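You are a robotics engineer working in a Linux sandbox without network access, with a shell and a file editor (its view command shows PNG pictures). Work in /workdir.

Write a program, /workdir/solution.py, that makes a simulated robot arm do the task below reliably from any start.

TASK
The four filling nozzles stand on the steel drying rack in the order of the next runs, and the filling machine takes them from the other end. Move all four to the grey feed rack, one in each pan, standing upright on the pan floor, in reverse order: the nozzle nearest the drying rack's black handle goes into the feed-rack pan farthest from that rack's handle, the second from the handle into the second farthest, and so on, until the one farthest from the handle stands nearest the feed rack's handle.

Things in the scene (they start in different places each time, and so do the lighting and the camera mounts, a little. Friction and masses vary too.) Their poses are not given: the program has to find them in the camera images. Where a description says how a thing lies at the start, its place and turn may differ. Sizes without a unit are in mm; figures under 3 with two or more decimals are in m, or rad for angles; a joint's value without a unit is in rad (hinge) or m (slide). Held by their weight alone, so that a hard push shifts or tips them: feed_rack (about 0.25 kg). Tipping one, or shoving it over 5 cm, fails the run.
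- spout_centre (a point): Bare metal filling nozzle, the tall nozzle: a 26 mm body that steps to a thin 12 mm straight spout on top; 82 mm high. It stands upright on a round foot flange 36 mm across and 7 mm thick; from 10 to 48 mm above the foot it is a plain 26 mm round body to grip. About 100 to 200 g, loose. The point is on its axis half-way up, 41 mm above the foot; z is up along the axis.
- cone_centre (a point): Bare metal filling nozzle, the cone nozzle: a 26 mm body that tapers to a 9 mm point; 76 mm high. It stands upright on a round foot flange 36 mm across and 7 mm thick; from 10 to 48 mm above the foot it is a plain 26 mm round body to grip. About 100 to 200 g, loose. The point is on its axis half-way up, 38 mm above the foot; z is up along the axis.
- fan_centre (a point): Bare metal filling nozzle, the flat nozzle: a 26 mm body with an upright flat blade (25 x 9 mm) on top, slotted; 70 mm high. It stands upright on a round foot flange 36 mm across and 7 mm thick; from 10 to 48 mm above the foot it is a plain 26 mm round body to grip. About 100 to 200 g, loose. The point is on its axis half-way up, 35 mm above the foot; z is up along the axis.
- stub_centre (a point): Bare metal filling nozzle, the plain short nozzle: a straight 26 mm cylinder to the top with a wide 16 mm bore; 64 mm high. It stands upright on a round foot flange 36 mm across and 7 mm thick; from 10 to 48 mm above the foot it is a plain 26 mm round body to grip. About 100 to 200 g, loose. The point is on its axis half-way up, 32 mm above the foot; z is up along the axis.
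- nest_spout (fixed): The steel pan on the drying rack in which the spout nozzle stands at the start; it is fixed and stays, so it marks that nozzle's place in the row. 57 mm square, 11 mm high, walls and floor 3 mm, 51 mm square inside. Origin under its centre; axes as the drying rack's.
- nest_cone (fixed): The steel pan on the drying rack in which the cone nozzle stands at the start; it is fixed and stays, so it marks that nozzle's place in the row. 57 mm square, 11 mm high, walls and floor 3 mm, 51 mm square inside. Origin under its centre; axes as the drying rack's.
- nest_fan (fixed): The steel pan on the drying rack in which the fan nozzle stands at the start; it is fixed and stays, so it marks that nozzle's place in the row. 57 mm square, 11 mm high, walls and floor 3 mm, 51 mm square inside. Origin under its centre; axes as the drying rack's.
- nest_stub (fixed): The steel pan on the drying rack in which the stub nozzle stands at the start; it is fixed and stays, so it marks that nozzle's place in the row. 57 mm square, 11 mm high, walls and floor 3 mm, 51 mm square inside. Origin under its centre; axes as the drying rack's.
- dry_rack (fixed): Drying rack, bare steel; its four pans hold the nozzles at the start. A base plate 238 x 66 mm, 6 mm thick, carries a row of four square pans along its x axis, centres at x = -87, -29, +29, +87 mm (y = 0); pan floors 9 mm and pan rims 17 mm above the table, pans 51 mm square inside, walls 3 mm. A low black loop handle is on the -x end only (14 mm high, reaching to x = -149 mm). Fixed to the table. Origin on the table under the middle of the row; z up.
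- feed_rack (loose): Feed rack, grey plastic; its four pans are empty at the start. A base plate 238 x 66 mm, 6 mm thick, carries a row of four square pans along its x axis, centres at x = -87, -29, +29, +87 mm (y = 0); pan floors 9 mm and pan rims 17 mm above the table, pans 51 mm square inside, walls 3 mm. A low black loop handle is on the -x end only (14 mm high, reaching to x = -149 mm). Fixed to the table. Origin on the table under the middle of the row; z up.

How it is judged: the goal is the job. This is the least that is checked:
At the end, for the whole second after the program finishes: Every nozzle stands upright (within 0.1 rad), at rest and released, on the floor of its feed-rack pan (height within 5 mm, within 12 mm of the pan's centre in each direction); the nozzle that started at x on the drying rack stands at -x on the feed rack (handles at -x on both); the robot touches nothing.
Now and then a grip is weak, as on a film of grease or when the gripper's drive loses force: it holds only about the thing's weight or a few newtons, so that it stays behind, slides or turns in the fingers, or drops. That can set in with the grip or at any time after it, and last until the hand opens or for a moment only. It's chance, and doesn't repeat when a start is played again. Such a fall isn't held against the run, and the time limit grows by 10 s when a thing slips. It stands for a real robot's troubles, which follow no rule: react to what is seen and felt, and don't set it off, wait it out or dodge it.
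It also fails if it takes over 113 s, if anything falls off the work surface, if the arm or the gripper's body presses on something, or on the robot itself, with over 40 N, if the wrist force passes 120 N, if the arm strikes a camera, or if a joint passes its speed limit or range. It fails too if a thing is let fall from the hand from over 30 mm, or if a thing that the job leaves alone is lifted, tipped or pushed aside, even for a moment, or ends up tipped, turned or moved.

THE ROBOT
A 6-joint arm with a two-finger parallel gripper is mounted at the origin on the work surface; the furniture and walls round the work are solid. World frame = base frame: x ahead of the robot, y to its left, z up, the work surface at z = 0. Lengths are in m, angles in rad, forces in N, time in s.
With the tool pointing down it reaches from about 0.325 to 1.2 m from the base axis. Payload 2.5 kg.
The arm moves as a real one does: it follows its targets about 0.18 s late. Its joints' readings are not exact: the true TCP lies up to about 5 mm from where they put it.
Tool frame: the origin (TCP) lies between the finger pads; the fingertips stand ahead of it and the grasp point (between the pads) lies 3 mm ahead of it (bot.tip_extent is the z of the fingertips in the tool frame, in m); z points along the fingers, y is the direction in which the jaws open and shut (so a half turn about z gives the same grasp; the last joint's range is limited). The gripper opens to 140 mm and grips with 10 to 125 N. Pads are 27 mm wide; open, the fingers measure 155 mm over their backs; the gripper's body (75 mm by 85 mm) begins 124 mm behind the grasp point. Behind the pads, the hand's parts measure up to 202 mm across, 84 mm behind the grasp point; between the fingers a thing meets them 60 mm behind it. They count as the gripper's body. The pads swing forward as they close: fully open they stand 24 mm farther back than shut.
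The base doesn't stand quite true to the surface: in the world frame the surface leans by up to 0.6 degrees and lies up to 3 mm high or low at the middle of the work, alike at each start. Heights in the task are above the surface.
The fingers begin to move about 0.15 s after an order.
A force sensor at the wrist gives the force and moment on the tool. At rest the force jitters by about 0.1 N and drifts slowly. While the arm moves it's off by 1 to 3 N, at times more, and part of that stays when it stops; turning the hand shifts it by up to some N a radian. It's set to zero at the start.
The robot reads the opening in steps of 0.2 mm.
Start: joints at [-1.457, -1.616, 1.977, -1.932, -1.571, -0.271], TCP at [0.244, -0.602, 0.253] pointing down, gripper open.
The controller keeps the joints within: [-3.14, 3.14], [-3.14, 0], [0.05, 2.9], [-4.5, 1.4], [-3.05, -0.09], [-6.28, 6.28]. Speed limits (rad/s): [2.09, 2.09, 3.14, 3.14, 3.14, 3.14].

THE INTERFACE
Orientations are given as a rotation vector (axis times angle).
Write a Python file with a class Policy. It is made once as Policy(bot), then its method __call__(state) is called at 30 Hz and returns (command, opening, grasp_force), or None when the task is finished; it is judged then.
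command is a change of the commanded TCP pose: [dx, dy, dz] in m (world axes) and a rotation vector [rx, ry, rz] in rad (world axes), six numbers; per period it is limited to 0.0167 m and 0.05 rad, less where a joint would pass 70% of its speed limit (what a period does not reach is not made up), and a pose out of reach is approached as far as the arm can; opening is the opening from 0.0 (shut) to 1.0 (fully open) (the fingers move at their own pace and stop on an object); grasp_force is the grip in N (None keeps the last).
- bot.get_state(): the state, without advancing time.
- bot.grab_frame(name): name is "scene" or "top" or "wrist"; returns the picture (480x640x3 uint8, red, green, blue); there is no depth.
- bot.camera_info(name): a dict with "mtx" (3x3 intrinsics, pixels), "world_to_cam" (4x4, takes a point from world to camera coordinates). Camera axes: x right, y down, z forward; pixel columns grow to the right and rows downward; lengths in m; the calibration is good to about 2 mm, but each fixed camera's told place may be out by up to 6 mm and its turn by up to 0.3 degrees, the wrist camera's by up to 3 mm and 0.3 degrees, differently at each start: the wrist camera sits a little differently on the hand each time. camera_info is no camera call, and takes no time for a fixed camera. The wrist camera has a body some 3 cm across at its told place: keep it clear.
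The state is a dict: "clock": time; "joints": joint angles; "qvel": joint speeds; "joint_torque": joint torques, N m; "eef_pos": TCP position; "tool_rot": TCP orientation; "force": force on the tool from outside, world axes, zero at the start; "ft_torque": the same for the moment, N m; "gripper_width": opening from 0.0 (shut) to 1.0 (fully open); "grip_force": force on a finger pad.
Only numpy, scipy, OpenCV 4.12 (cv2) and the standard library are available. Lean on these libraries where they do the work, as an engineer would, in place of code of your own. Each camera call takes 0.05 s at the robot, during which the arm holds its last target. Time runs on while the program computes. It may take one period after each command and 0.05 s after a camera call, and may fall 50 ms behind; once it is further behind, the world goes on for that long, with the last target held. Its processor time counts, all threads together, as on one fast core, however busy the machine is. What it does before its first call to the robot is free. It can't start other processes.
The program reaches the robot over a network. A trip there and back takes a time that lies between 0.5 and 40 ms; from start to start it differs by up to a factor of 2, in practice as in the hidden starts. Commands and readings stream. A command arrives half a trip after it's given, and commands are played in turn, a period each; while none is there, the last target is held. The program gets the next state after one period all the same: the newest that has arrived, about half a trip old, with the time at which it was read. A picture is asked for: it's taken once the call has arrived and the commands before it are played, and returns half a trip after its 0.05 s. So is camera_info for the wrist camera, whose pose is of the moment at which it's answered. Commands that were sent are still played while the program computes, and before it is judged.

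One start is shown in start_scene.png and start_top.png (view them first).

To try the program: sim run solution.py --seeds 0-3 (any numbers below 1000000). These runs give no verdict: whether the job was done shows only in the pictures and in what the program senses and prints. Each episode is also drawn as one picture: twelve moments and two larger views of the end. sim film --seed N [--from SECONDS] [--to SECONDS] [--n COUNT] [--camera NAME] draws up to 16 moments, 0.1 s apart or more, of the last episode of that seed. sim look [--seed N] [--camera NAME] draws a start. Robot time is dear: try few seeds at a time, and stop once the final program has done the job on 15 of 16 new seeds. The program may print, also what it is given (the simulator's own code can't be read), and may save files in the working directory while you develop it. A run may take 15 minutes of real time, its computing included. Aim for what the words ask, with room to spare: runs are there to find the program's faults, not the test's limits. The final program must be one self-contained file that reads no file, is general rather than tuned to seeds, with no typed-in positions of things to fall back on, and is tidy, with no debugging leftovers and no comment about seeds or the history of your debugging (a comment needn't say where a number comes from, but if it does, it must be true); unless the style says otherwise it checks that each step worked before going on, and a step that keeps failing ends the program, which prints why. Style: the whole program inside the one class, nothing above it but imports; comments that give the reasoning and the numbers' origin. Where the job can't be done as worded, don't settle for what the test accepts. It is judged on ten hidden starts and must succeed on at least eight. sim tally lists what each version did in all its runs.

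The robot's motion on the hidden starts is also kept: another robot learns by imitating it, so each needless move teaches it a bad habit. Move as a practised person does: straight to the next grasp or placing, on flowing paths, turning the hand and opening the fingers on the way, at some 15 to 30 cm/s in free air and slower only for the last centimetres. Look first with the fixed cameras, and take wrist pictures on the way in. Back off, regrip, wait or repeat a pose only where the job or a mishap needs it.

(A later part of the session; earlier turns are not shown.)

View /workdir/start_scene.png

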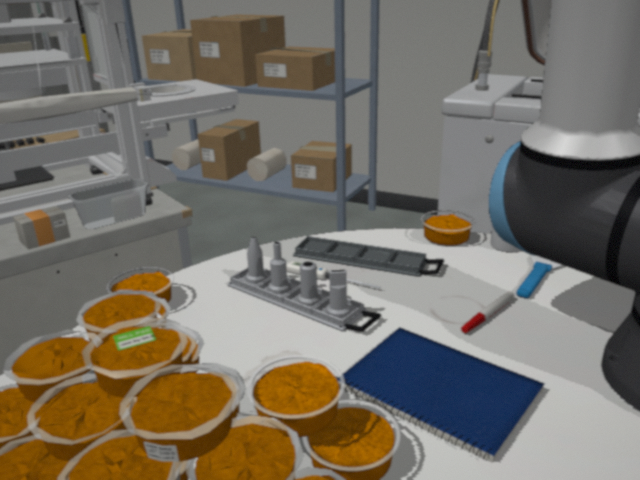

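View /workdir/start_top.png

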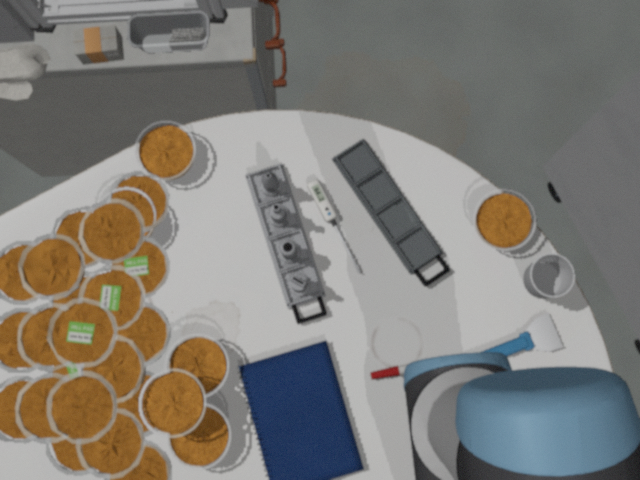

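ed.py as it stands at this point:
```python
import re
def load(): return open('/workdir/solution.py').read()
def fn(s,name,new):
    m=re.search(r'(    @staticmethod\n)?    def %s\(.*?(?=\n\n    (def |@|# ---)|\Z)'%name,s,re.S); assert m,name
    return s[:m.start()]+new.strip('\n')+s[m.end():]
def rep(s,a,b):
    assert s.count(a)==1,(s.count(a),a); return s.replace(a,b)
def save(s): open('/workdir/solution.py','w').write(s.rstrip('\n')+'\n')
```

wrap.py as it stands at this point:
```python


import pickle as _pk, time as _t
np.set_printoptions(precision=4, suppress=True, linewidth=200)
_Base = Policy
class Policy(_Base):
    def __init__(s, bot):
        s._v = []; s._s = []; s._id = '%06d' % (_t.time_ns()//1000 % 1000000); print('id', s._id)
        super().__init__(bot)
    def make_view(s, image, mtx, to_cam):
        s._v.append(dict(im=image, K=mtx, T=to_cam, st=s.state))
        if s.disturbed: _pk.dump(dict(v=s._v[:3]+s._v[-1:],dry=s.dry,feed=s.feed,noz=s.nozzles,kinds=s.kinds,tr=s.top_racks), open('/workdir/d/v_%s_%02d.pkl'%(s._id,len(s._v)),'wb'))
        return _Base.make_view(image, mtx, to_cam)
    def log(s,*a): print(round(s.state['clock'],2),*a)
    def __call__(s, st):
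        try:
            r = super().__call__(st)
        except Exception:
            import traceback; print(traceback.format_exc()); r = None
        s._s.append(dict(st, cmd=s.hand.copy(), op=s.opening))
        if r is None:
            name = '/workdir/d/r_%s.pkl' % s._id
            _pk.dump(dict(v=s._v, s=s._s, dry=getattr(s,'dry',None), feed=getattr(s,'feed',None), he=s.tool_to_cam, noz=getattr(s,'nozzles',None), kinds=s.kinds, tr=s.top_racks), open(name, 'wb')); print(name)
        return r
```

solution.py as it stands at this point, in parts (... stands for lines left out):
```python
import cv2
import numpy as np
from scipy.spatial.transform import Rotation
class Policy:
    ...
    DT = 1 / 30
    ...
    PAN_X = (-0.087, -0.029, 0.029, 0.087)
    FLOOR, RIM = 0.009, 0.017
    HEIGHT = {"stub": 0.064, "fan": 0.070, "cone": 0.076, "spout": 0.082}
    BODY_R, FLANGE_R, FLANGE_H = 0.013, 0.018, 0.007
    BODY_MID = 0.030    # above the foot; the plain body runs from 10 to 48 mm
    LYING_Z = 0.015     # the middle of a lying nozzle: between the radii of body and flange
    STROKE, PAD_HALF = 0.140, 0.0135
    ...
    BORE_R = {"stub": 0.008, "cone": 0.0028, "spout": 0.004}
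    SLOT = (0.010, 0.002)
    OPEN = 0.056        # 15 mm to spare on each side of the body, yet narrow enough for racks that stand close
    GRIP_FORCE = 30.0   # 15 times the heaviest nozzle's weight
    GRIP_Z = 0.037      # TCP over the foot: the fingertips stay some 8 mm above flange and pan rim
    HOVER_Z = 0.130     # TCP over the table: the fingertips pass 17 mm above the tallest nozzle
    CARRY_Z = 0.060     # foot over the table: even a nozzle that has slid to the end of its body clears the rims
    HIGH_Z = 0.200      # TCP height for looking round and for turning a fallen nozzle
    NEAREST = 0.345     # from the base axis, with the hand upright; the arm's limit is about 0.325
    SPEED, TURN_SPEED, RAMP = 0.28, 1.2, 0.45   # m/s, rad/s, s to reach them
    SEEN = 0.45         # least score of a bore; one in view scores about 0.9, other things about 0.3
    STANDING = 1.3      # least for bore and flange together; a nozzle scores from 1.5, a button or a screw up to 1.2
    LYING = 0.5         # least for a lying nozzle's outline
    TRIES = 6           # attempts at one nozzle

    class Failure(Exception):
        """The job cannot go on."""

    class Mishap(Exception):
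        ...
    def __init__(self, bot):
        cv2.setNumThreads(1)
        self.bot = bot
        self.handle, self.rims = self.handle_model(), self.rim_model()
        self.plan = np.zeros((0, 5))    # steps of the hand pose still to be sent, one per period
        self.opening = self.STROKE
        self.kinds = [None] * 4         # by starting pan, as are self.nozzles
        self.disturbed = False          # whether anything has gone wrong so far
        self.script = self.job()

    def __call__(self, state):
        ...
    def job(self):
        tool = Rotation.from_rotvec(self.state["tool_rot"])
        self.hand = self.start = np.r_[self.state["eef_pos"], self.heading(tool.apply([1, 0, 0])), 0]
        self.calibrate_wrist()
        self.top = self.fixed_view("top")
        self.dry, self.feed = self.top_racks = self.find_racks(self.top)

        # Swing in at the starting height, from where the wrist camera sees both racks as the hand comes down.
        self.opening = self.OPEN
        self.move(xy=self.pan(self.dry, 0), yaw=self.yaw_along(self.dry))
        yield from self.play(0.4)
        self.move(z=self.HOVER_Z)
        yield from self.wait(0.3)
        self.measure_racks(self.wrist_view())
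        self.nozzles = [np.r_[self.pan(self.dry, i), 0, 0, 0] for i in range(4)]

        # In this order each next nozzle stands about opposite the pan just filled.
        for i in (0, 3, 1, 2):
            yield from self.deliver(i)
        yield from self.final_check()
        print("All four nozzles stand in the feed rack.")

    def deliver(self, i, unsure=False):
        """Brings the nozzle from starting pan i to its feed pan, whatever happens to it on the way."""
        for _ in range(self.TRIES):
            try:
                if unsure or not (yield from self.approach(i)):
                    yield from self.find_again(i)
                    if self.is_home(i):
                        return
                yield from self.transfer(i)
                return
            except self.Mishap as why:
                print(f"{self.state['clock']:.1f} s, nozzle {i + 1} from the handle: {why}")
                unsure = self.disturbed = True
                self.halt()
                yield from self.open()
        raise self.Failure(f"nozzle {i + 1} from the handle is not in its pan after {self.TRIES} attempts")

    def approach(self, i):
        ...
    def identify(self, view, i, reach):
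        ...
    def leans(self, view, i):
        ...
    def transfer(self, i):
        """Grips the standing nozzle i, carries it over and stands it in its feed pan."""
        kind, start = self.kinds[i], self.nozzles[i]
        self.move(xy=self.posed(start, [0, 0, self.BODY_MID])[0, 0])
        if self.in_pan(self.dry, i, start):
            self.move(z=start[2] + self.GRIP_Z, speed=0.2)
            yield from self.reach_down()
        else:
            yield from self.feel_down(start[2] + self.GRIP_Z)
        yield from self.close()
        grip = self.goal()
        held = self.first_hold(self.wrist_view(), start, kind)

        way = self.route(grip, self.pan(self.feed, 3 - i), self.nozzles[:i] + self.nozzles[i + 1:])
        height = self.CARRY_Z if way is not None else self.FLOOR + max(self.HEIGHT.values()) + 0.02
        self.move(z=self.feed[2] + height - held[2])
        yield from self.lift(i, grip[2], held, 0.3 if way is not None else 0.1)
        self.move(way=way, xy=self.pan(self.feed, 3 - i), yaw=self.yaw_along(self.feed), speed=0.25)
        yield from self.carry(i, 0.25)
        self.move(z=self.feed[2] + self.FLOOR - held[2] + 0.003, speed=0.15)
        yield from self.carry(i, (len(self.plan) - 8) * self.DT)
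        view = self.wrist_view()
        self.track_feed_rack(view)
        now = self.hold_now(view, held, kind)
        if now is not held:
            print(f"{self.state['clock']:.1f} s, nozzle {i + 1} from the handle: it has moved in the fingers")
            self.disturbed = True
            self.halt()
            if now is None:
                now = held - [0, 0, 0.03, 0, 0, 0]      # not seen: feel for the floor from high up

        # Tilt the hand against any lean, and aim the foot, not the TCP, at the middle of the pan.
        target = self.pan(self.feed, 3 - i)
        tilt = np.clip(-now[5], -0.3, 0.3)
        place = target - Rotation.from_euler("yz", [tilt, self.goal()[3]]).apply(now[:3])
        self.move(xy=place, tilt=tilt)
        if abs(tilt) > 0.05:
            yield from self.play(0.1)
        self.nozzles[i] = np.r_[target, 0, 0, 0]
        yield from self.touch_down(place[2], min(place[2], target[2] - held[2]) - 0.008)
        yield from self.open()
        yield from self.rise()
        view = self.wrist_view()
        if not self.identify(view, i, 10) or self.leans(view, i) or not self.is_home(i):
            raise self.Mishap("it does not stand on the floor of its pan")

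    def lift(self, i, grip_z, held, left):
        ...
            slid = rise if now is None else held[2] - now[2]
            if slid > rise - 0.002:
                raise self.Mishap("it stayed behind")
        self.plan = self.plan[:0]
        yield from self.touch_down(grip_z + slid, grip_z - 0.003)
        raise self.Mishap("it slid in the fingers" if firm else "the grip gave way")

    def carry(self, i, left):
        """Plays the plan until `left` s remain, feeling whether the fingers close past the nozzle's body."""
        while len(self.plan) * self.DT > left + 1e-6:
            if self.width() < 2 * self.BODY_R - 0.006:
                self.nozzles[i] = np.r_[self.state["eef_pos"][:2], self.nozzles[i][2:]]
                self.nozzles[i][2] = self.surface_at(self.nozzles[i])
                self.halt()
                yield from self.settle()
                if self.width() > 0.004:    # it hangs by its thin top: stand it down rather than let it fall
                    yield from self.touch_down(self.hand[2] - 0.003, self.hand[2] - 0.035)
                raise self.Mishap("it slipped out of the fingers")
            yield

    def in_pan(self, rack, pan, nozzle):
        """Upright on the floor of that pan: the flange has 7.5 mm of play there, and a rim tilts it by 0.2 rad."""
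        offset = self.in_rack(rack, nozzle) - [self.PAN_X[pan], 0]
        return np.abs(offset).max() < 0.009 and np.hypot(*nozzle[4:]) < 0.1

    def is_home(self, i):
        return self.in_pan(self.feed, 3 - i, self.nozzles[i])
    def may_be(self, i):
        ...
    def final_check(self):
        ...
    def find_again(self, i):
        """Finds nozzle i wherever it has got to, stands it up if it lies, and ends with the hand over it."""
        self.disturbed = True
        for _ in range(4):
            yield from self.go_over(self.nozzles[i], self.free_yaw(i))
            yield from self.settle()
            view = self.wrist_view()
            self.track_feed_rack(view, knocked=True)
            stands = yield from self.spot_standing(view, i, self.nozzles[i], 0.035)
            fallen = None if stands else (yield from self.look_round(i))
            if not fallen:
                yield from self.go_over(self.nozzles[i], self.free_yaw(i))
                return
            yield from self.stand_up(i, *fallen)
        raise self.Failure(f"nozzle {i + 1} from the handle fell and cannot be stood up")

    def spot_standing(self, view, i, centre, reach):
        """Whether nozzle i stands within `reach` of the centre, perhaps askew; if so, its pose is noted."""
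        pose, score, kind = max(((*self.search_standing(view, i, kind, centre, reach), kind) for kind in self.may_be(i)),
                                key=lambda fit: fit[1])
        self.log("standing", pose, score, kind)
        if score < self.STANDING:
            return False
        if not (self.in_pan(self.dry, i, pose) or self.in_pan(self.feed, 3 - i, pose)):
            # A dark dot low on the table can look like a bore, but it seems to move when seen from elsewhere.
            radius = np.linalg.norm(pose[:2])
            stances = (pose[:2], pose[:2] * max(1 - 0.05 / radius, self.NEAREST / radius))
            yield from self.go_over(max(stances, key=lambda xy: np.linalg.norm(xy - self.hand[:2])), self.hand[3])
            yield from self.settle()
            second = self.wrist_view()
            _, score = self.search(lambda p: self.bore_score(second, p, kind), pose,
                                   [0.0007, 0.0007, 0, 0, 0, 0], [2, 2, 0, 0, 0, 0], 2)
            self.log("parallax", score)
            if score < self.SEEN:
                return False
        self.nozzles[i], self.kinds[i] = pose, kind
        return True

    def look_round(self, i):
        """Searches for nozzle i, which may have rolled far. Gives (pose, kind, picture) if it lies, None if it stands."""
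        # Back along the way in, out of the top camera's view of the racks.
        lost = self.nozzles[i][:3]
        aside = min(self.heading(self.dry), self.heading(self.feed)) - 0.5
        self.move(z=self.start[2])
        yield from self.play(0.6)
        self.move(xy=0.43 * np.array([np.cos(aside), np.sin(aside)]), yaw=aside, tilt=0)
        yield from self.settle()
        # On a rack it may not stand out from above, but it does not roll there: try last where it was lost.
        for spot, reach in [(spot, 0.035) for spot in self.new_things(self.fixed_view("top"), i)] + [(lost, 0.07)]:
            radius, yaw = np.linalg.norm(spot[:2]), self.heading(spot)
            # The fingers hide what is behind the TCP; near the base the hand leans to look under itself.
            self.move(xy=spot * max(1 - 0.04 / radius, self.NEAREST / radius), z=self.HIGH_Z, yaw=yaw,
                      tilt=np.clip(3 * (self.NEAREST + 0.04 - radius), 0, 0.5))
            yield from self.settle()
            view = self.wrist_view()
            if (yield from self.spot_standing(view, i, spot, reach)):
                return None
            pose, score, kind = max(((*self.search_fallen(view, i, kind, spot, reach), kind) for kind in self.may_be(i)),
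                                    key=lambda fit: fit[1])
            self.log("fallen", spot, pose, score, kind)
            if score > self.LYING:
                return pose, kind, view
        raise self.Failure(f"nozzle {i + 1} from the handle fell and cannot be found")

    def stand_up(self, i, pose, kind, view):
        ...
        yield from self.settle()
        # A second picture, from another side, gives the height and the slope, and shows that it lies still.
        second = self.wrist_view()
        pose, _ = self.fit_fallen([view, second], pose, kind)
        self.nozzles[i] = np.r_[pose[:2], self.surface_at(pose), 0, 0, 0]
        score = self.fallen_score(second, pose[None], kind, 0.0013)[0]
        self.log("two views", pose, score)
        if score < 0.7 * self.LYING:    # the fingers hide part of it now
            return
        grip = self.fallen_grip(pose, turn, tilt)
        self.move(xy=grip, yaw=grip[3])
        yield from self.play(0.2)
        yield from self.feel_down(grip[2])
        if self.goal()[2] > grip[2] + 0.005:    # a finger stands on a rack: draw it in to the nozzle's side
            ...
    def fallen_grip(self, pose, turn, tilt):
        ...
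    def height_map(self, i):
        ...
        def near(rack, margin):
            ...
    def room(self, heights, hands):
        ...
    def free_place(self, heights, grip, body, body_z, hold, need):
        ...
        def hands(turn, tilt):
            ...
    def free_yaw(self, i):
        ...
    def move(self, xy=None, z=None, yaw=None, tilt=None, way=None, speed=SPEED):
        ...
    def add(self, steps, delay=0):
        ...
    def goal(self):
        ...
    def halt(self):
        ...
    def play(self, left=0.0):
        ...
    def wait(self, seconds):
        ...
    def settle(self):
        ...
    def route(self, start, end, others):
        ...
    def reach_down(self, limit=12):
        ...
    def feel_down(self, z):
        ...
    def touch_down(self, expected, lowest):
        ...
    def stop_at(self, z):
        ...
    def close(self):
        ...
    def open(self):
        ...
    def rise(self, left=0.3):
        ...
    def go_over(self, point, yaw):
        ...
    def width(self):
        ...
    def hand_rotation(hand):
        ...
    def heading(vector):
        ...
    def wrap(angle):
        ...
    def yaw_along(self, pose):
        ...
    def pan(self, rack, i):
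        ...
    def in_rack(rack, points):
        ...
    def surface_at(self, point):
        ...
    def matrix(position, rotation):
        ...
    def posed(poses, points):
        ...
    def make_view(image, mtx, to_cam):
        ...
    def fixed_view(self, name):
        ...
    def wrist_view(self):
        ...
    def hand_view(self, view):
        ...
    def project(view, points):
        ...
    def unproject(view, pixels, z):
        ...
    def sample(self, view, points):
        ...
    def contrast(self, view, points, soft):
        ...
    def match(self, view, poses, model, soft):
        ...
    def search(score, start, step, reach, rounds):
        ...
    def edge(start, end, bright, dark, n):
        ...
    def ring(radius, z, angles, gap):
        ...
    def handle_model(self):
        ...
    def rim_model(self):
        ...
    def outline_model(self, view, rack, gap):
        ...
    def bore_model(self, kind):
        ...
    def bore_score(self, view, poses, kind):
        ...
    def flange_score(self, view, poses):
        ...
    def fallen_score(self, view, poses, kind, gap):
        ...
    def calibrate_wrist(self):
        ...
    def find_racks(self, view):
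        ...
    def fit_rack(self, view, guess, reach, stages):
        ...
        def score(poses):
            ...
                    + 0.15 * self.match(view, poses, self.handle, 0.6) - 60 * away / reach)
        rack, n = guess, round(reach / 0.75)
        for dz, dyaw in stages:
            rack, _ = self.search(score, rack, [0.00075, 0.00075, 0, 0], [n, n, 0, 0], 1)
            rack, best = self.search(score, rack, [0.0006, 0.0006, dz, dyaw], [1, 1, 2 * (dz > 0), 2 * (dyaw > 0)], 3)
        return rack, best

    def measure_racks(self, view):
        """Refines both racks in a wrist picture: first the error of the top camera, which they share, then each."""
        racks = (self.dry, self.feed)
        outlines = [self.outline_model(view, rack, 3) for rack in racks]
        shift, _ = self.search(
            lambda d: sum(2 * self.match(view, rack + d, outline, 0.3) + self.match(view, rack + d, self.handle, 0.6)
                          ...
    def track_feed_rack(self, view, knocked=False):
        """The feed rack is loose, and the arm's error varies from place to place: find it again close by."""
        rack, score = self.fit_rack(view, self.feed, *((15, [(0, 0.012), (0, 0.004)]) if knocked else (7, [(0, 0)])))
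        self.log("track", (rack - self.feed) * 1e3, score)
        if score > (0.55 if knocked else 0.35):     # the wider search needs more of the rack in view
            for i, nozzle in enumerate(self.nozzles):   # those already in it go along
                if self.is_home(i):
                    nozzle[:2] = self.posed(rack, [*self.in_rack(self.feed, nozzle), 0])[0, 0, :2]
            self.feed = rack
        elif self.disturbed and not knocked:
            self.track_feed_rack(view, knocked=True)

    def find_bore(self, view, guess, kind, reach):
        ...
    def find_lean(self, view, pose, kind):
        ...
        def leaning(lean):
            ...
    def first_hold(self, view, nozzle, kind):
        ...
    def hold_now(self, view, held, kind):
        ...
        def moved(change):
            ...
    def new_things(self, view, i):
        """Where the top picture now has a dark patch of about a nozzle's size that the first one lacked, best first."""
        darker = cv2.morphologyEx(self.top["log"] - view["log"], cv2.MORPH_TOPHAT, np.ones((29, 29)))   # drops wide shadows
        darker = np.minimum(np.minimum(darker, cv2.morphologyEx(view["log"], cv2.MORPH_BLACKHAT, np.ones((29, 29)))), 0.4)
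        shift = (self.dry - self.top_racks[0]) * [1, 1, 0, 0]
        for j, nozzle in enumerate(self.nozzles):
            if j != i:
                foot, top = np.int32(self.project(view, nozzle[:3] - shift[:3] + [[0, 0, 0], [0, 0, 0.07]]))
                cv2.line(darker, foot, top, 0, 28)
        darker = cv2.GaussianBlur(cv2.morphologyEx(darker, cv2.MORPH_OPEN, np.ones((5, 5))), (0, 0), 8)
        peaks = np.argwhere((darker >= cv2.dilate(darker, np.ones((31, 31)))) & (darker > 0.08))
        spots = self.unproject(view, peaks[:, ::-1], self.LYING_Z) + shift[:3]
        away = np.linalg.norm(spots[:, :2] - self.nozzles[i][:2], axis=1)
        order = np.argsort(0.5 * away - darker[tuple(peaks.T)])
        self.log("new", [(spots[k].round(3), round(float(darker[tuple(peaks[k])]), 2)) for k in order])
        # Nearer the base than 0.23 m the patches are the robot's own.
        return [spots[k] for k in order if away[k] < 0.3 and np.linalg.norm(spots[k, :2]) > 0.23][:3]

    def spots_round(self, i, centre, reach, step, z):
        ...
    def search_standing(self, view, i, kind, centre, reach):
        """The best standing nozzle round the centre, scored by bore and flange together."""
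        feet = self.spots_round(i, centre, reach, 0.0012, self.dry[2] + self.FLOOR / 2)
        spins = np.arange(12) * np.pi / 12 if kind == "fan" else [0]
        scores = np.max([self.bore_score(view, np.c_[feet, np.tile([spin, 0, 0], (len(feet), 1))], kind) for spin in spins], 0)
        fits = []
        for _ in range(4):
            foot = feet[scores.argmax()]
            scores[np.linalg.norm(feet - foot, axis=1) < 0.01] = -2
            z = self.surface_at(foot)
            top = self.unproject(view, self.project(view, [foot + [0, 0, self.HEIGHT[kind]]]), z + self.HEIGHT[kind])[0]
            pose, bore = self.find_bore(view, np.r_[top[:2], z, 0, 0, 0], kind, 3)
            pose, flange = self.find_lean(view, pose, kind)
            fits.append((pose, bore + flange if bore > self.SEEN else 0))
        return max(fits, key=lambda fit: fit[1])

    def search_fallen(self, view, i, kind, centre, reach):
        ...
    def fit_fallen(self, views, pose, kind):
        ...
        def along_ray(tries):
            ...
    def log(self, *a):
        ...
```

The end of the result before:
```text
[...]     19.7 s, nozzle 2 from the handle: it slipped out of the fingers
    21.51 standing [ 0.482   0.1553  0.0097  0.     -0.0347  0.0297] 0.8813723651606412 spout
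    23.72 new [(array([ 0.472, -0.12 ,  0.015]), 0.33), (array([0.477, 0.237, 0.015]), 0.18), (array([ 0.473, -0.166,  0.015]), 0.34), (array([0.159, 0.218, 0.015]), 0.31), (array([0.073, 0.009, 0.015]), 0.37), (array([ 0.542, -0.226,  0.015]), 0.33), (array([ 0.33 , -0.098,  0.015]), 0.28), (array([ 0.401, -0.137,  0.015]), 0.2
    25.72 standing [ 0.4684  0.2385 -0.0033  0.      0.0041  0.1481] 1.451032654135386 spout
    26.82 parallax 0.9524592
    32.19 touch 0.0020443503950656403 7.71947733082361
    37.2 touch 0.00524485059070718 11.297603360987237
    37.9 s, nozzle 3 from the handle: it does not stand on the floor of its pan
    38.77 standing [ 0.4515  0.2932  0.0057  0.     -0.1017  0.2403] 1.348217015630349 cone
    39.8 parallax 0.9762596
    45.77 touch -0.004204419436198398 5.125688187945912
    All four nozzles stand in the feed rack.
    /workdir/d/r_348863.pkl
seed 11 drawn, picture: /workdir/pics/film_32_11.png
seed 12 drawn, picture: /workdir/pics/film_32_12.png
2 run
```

```bash
cd /workdir; cat > t11.py <<'E'
import pickle,numpy as np,cv2,sys,glob
from solution import Policy
P=Policy(None)
o=[]
for f in sys.argv[1:]:
    D=pickle.load(open(f'd/v_{f}.pkl','rb')); V=D['v'][-1]; v=P.make_view(V['im'],V['K'],V['T']); im=V['im'][...,::-1].copy()
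    for u in P.project(v,P.posed(D['feed'],P.rims[:,0]))[0]: cv2.circle(im,tuple(np.int32(u+.5)),1,(0,0,255),-1)
    cv2.putText(im,f"{f} t={V['st']['clock']:.1f}",(3,15),0,.5,(0,255,255),1); o.append(im)
while len(o)%3: o.append(o[0]*0)
cv2.imwrite('m.png',np.vstack([np.hstack(o[i:i+3]) for i in range(0,len(o),3)]))
E
ls d | grep 'v_035429\|v_607265\|v_348863' | tr '\n' ' '; python3 t11.py 035429_{13,14,15,17,18,19} 607265_{13,14,17} 607265_{18,19,20}
```

View /workdir/m.png

```text
v_035429_12.pkl v_035429_13.pkl v_035429_14.pkl v_035429_15.pkl v_035429_16.pkl v_035429_17.pkl v_035429_18.pkl v_035429_19.pkl v_035429_20.pkl v_035429_21.pkl v_035429_22.pkl v_035429_23.pkl v_035429_24.pkl v_035429_25.pkl v_035429_26.pkl v_035429_27.pkl v_035429_28.pkl v_035429_29.pkl v_035429_30.pkl v_035429_31.pkl v_035429_32.pkl v_035429_33.pkl v_035429_34.pkl v_035429_35.pkl v_035429_36.pkl v_035429_37.pkl v_035429_38.pkl v_035429_39.pkl v_035429_40.pkl v_035429_41.pkl v_035429_42.pkl v_035429_43.pkl v_035429_44.pkl v_035429_45.pkl v_035429_46.pkl v_035429_47.pkl v_035429_48.pkl v_348863_17.pkl v_348863_18.pkl v_348863_19.pkl v_348863_20.pkl v_348863_21.pkl v_348863_22.pkl v_348863_23.pkl v_348863_24.pkl v_348863_25.pkl v_348863_26.pkl v_348863_27.pkl v_348863_28.pkl v_348863_29.pkl v_348863_30.pkl v_348863_31.pkl v_348863_32.pkl v_348863_33.pkl v_348863_34.pkl v_348863_35.pkl v_348863_36.pkl v_607265_12.pkl v_607265_13.pkl v_607265_14.pkl v_607265_15.pkl v_607265_16.pkl v_607265_17.pkl v_607265_18.pkl v_607265_19.pkl v_607265_20.pkl v_607265_21.pkl v_607265_22.pkl v_607265_23.pkl v_607265_24.pkl v_607265_25.pkl v_607265_26.pkl v_607265_27.pkl v_607265_28.pkl v_607265_29.pkl v_607265_30.pkl
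```

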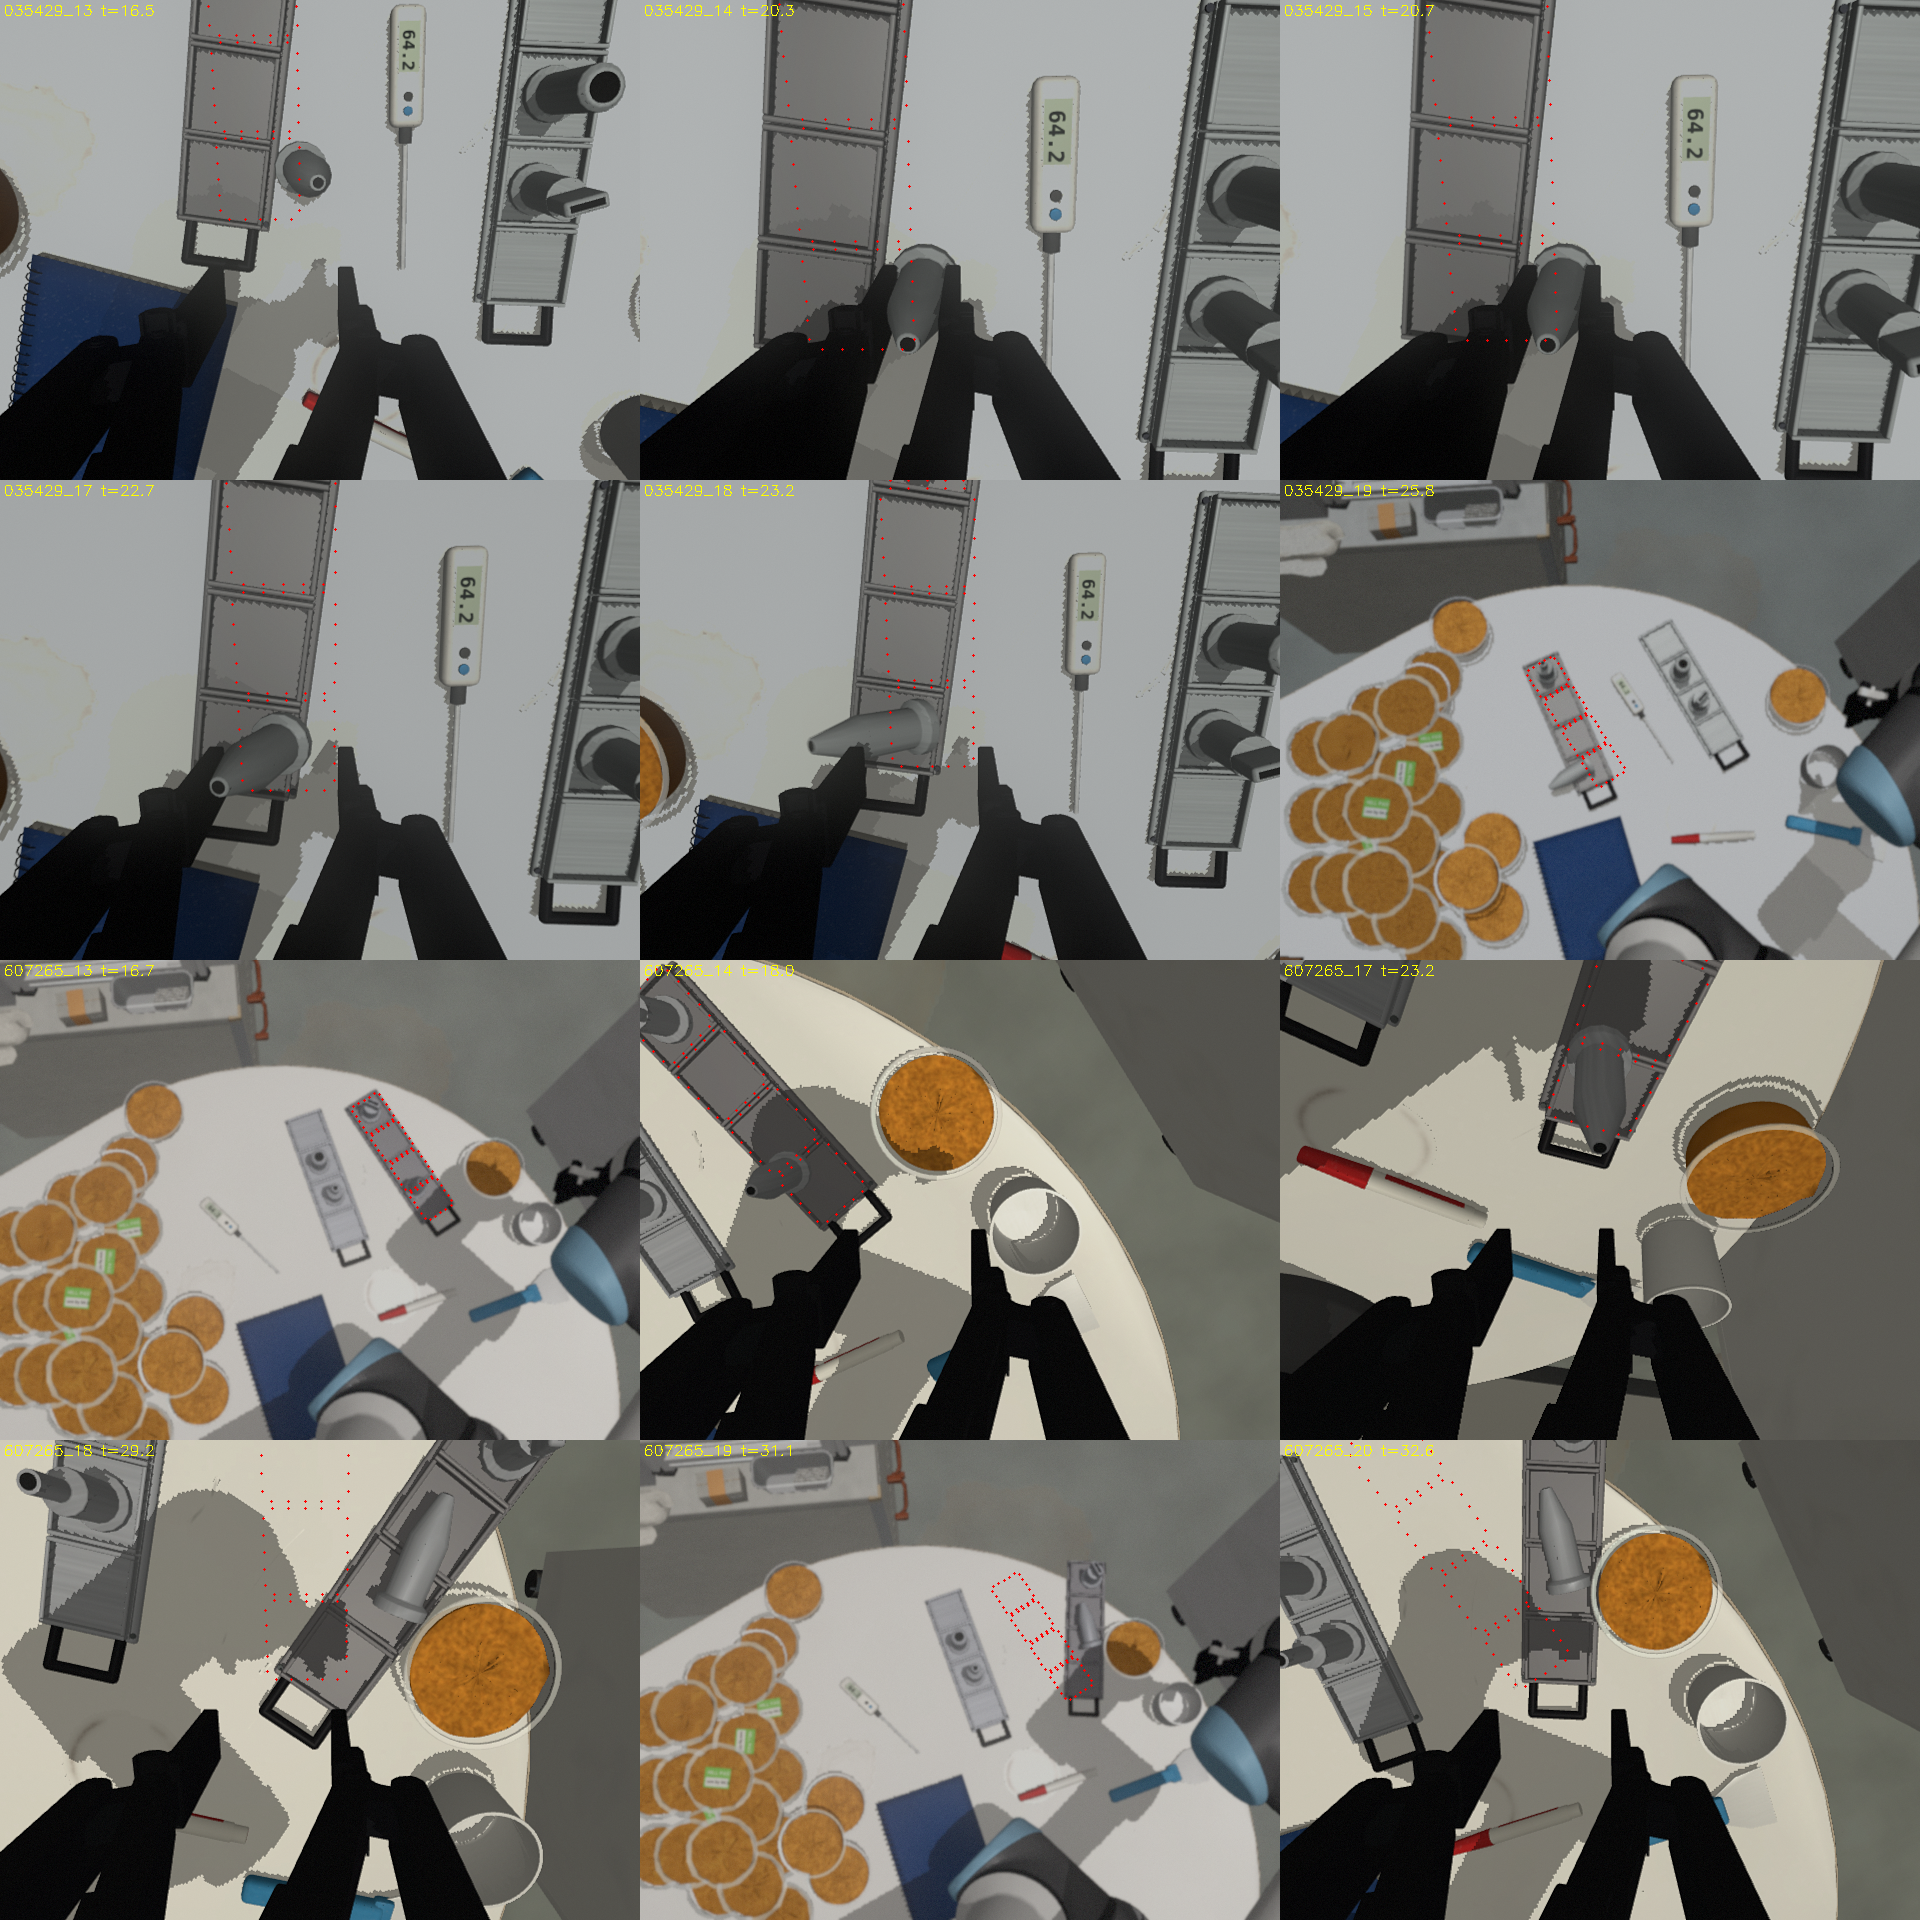

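```bash
cd /workdir; cat > e5.py <<'E'
from ed import *
s=load()
s=fn(s,'track_feed_rack','''
    def track_feed_rack(self, view):
        """The feed rack is loose, and the arm's error varies from place to place: find it again close by."""
        rack, score = self.fit_rack(view, self.feed, 7, [(0, 0)])
        if self.knocked:    # it may have been shoved and turned by some centimetres
            outline = self.outline_model(view, self.feed, 3)
            rough, _ = self.search(
                lambda p: self.rough_score(view, p, outline) - 3 * np.linalg.norm(p[:, :2] - self.feed[:2], axis=1),
                self.feed, [0.003, 0.003, 0, 0.03], [10, 10, 0, 9], 3)
            moved, better = self.fit_rack(view, rough, 7, [(0, 0.008), (0, 0.003)])
            self.log("wide", (moved - self.feed) * 1e3, better)
            if better > max(score + 0.03, 0.45):
                rack, score = moved, better
        self.log("track", (rack - self.feed) * 1e3, score)
        if score > 0.35:    # else too little of it is in view
            for i, nozzle in enumerate(self.nozzles):   # those already in it go along
                if self.is_home(i):
                    nozzle[:2] = self.posed(rack, [*self.in_rack(self.feed, nozzle), 0])[0, 0, :2]
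            self.feed = rack
''')
s=fn(s,'measure_racks','''
    def rough_score(self, view, poses, outline):
        return 2 * self.match(view, poses, outline, 0.3) + self.match(view, poses, self.handle, 0.6)

    def measure_racks(self, view):
        """Refines both racks in a wrist picture: first the error of the top camera, which they share, then each."""
        racks = (self.dry, self.feed)
        outlines = [self.outline_model(view, rack, 3) for rack in racks]
        shift, _ = self.search(lambda d: sum(self.rough_score(view, r + d, o) for r, o in zip(racks, outlines)),
                               np.zeros(4), [0.0025, 0.0025, 0, 0], [9, 9, 0, 0], 2)
        (dry, dry_score), (feed, feed_score) = [
            self.fit_rack(view, rack + shift, 4.5, [(0.002, 0.006), (0.001, 0.003)]) for rack in racks]
        self.log("measure", shift, dry, dry_score, feed, feed_score)
        if dry_score < 0.3:
            raise self.Failure("the wrist camera does not see the drying rack where the top camera puts it")
        if feed_score < 0.45:   # mostly out of the picture: it is better placed by way of the drying rack
            feed = racks[1] + (dry - racks[0]) * [1, 1, 1, 0]
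        # One picture gives a height to about 2 mm, no better than the table is level: both racks get the mean.
        table = (dry[2] + feed[2]) / 2
        self.dry, self.feed = [np.r_[self.unproject(view, self.project(view, [rack[:3]]), table)[0], rack[3]]
                               for rack in (dry, feed)]
''')
s=rep(s,"self.track_feed_rack(view, knocked=True)","self.track_feed_rack(view)")
s=rep(s,"self.disturbed = False          # whether anything has gone wrong so far","self.knocked = False            # whether a mishap may have moved the feed rack or other nozzles")
s=rep(s,"unsure = self.disturbed = True","unsure = True")
s=rep(s,'''hand over it."""
        self.disturbed = True
''','''hand over it."""
''')
s=s.replace("self.disturbed","self.knocked")
s=rep(s,'''not self.is_home(i):
            raise self.Mishap("it does not''','''not self.is_home(i):
            self.knocked = True
            raise self.Mishap("it does not''')
s=fn(s,'carry','''
    def carry(self, i, left):
        """Plays the plan until `left` s remain, feeling whether the fingers close past the nozzle's body."""
        while len(self.plan) * self.DT > left + 1e-6:
            if self.width() < 2 * self.BODY_R - 0.006:
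                lost, self.knocked = self.state["eef_pos"], True
                self.halt()
                yield from self.settle()
                if self.width() > 0.004:    # it hangs by its thin top: stand it down rather than let it fall
                    lost = self.hand
                    yield from self.touch_down(self.hand[2] - 0.005, self.hand[2] - 0.035)
                self.nozzles[i] = np.r_[lost[:2], self.surface_at(lost), 0, 0, 0]
                raise self.Mishap("it slipped out of the fingers")
            yield
''')
s=rep(s,"self.spot_standing(view, i, self.nozzles[i], 0.035)","self.spot_standing(view, i, self.nozzles[i])")
s=rep(s,'''    def spot_standing(self, view, i, centre, reach):
        """Whether nozzle i stands within `reach` of the centre, perhaps askew; if so, its pose is noted."""
''','''    def spot_standing(self, view, i, centre):
        """Whether nozzle i stands near the centre, perhaps askew; if so, its pose is noted."""
        reach = 0.07 if self.knocked else 0.02
''')
s=rep(s,"self.spot_standing(view, i, spot, reach)","self.spot_standing(view, i, spot)")
s=rep(s,'''        lost = self.nozzles[i][:3]
''','''        lost, self.knocked = self.nozzles[i][:3], True
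''')
s=rep(s,"self.heading(self.feed)) - 0.5","self.heading(self.feed)) - 0.65")
s=rep(s,'''        order = np.argsort(0.5 * away - darker[tuple(peaks.T)])''','''        order = np.argsort(away - 0.3 * darker[tuple(peaks.T)])''')
s=rep(s,'''        # Nearer the base than 0.23 m the patches are the robot's own.
        return [spots[k] for k in order if away[k] < 0.3 and np.linalg.norm(spots[k, :2]) > 0.23][:3]''','''        # Patches near the base or the hand are the robot's own.
        robot = np.linalg.norm(spots[:, None, :2] - [[0, 0], self.hand[:2]], axis=2).min(1) < 0.22
        return [spots[k] for k in order if away[k] < 0.3 and not robot[k]][:3]''')
s=rep(s,"    LYING = 0.5         # least for a lying nozzle's outline","    LYING = 0.6         # least for a lying nozzle's outline; parts of a rack score up to about 0.57")
s=rep(s,"if score < 0.7 * self.LYING:","if score < 0.75 * self.LYING:")
s=rep(s,'''        for _ in range(4):
            foot = feet''','''        for _ in range(6):
            foot = feet''')
s=rep(s,"# least for bore and flange together; a nozzle scores from 1.5, a button or a screw up to 1.2","# least for bore and flange together; a nozzle scores 1.35 to 1.95")
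save(s)
w=open('wrap.py').read().replace('s.disturbed','s.knocked'); open('wrap.py','w').write(w)
E
python3 e5.py; cat > t12.py <<'E'
import pickle,numpy as np,cv2,sys,glob,time
from solution import Policy
np.set_printoptions(precision=3,suppress=True,linewidth=220)
P=Policy(None); P.knocked=True
P.log=lambda *a: a[0] in('wide','track') and print('   ',*a)
def L(f):
    D=pickle.load(open(f'd/v_{f}.pkl','rb')); V=D['v'][-1]; P.dry,P.feed,P.nozzles,P.kinds=D['dry'],D['feed'],D['noz'],D['kinds']; return P.make_view(V['im'],V['K'],V['T'])
for f in ['035429_12','035429_13','035429_16','035429_17','348863_17','348863_23','348863_28','348863_29','607265_12','607265_16']:
    v=L(f); print(f); t=time.time(); P.track_feed_rack(v); print('   ',time.time()-t)
for f in ['607265_12','607265_14','607265_16','607265_17']:
    v=L(f); print(f,P.search_standing(v,3,'cone',np.array([.44,.03,0]),.07))
for f in ['607265_18','607265_20','607265_23']:
    v=L(f); print(f,P.search_fallen(v,3,'cone',np.array([.47,-.01,0]),.05))
E
python3 t12.py
```

```text
035429_12
    wide [  -8.76     7.89     0.    -144.058] 0.8145343278815151
    track [  -8.76     7.89     0.    -144.058] 0.8145343278815151
    0.34495997428894043
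035429_13
    wide [  -9.096    7.636    0.    -143.43 ] 0.8662733832939279
    track [  -9.096    7.636    0.    -143.43 ] 0.8662733832939279
    0.14853453636169434
035429_16
    wide [  -8.767    8.25     0.    -143.792] 0.8813695646640314
    track [  -8.767    8.25     0.    -143.792] 0.8813695646640314
    0.1513056755065918
035429_17
    wide [  -8.896    8.319    0.    -144.697] 0.9043353196189138
    track [  -8.896    8.319    0.    -144.697] 0.9043353196189138
    0.14975237846374512
348863_17
    wide [-0.36   0.023  0.     0.   ] 0.8835577171205051
    track [-0.36  0.    0.    0.  ] 0.8942641797610694
    0.14127326011657715
348863_23
    wide [ 3.06  -4.936  0.    41.473] 0.7693204409826736
    track [ 3.06  -4.936  0.    41.473] 0.7693204409826736
    0.13936090469360352
348863_28
    wide [ 1.793 -2.94   0.    38.608] 0.90723770023609
    track [ 1.793 -2.94   0.    38.608] 0.90723770023609
    0.26412343978881836
348863_29
    wide [ 1.65  -2.414  0.    39.68 ] 0.8695203681672392
    track [ 1.65  -2.414  0.    39.68 ] 0.8695203681672392
    0.2657966613769531
607265_12
    wide [ 0.021 -0.204  0.    -1.805] 1.028968799473349
    track [ 0.   -0.39  0.    0.  ] 1.0292012789045062
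    0.2651183605194092
607265_16
    wide [-1.004  0.496  0.    -3.38 ] 0.889864064820602
    track [-0.75  0.75  0.    0.  ] 0.890859787053101
    0.2833683490753174
607265_12 (array([0.458, 0.052, 0.008, 0.   , 0.006, 0.   ]), np.float64(1.5220191937446594))
607265_14 (array([0.458, 0.057, 0.008, 0.   , 0.   , 0.014]), np.float64(1.712582135543823))
607265_16 (array([0.459, 0.055, 0.008, 0.   , 0.   , 0.01 ]), np.float64(1.8692944896125794))
607265_17 (array([0.456, 0.049, 0.008, 0.   , 0.018, 0.022]), np.float64(1.220089682684627))
607265_18 (array([0.522, 0.018, 0.012, 0.024, 1.671]), np.float32(0.61304075))
607265_20 (array([0.491, 0.017, 0.019, 0.07 , 1.671]), np.float32(0.4962972))
607265_23 (array([0.497, 0.018, 0.023, 0.055, 1.671]), np.float32(0.60511416))
```

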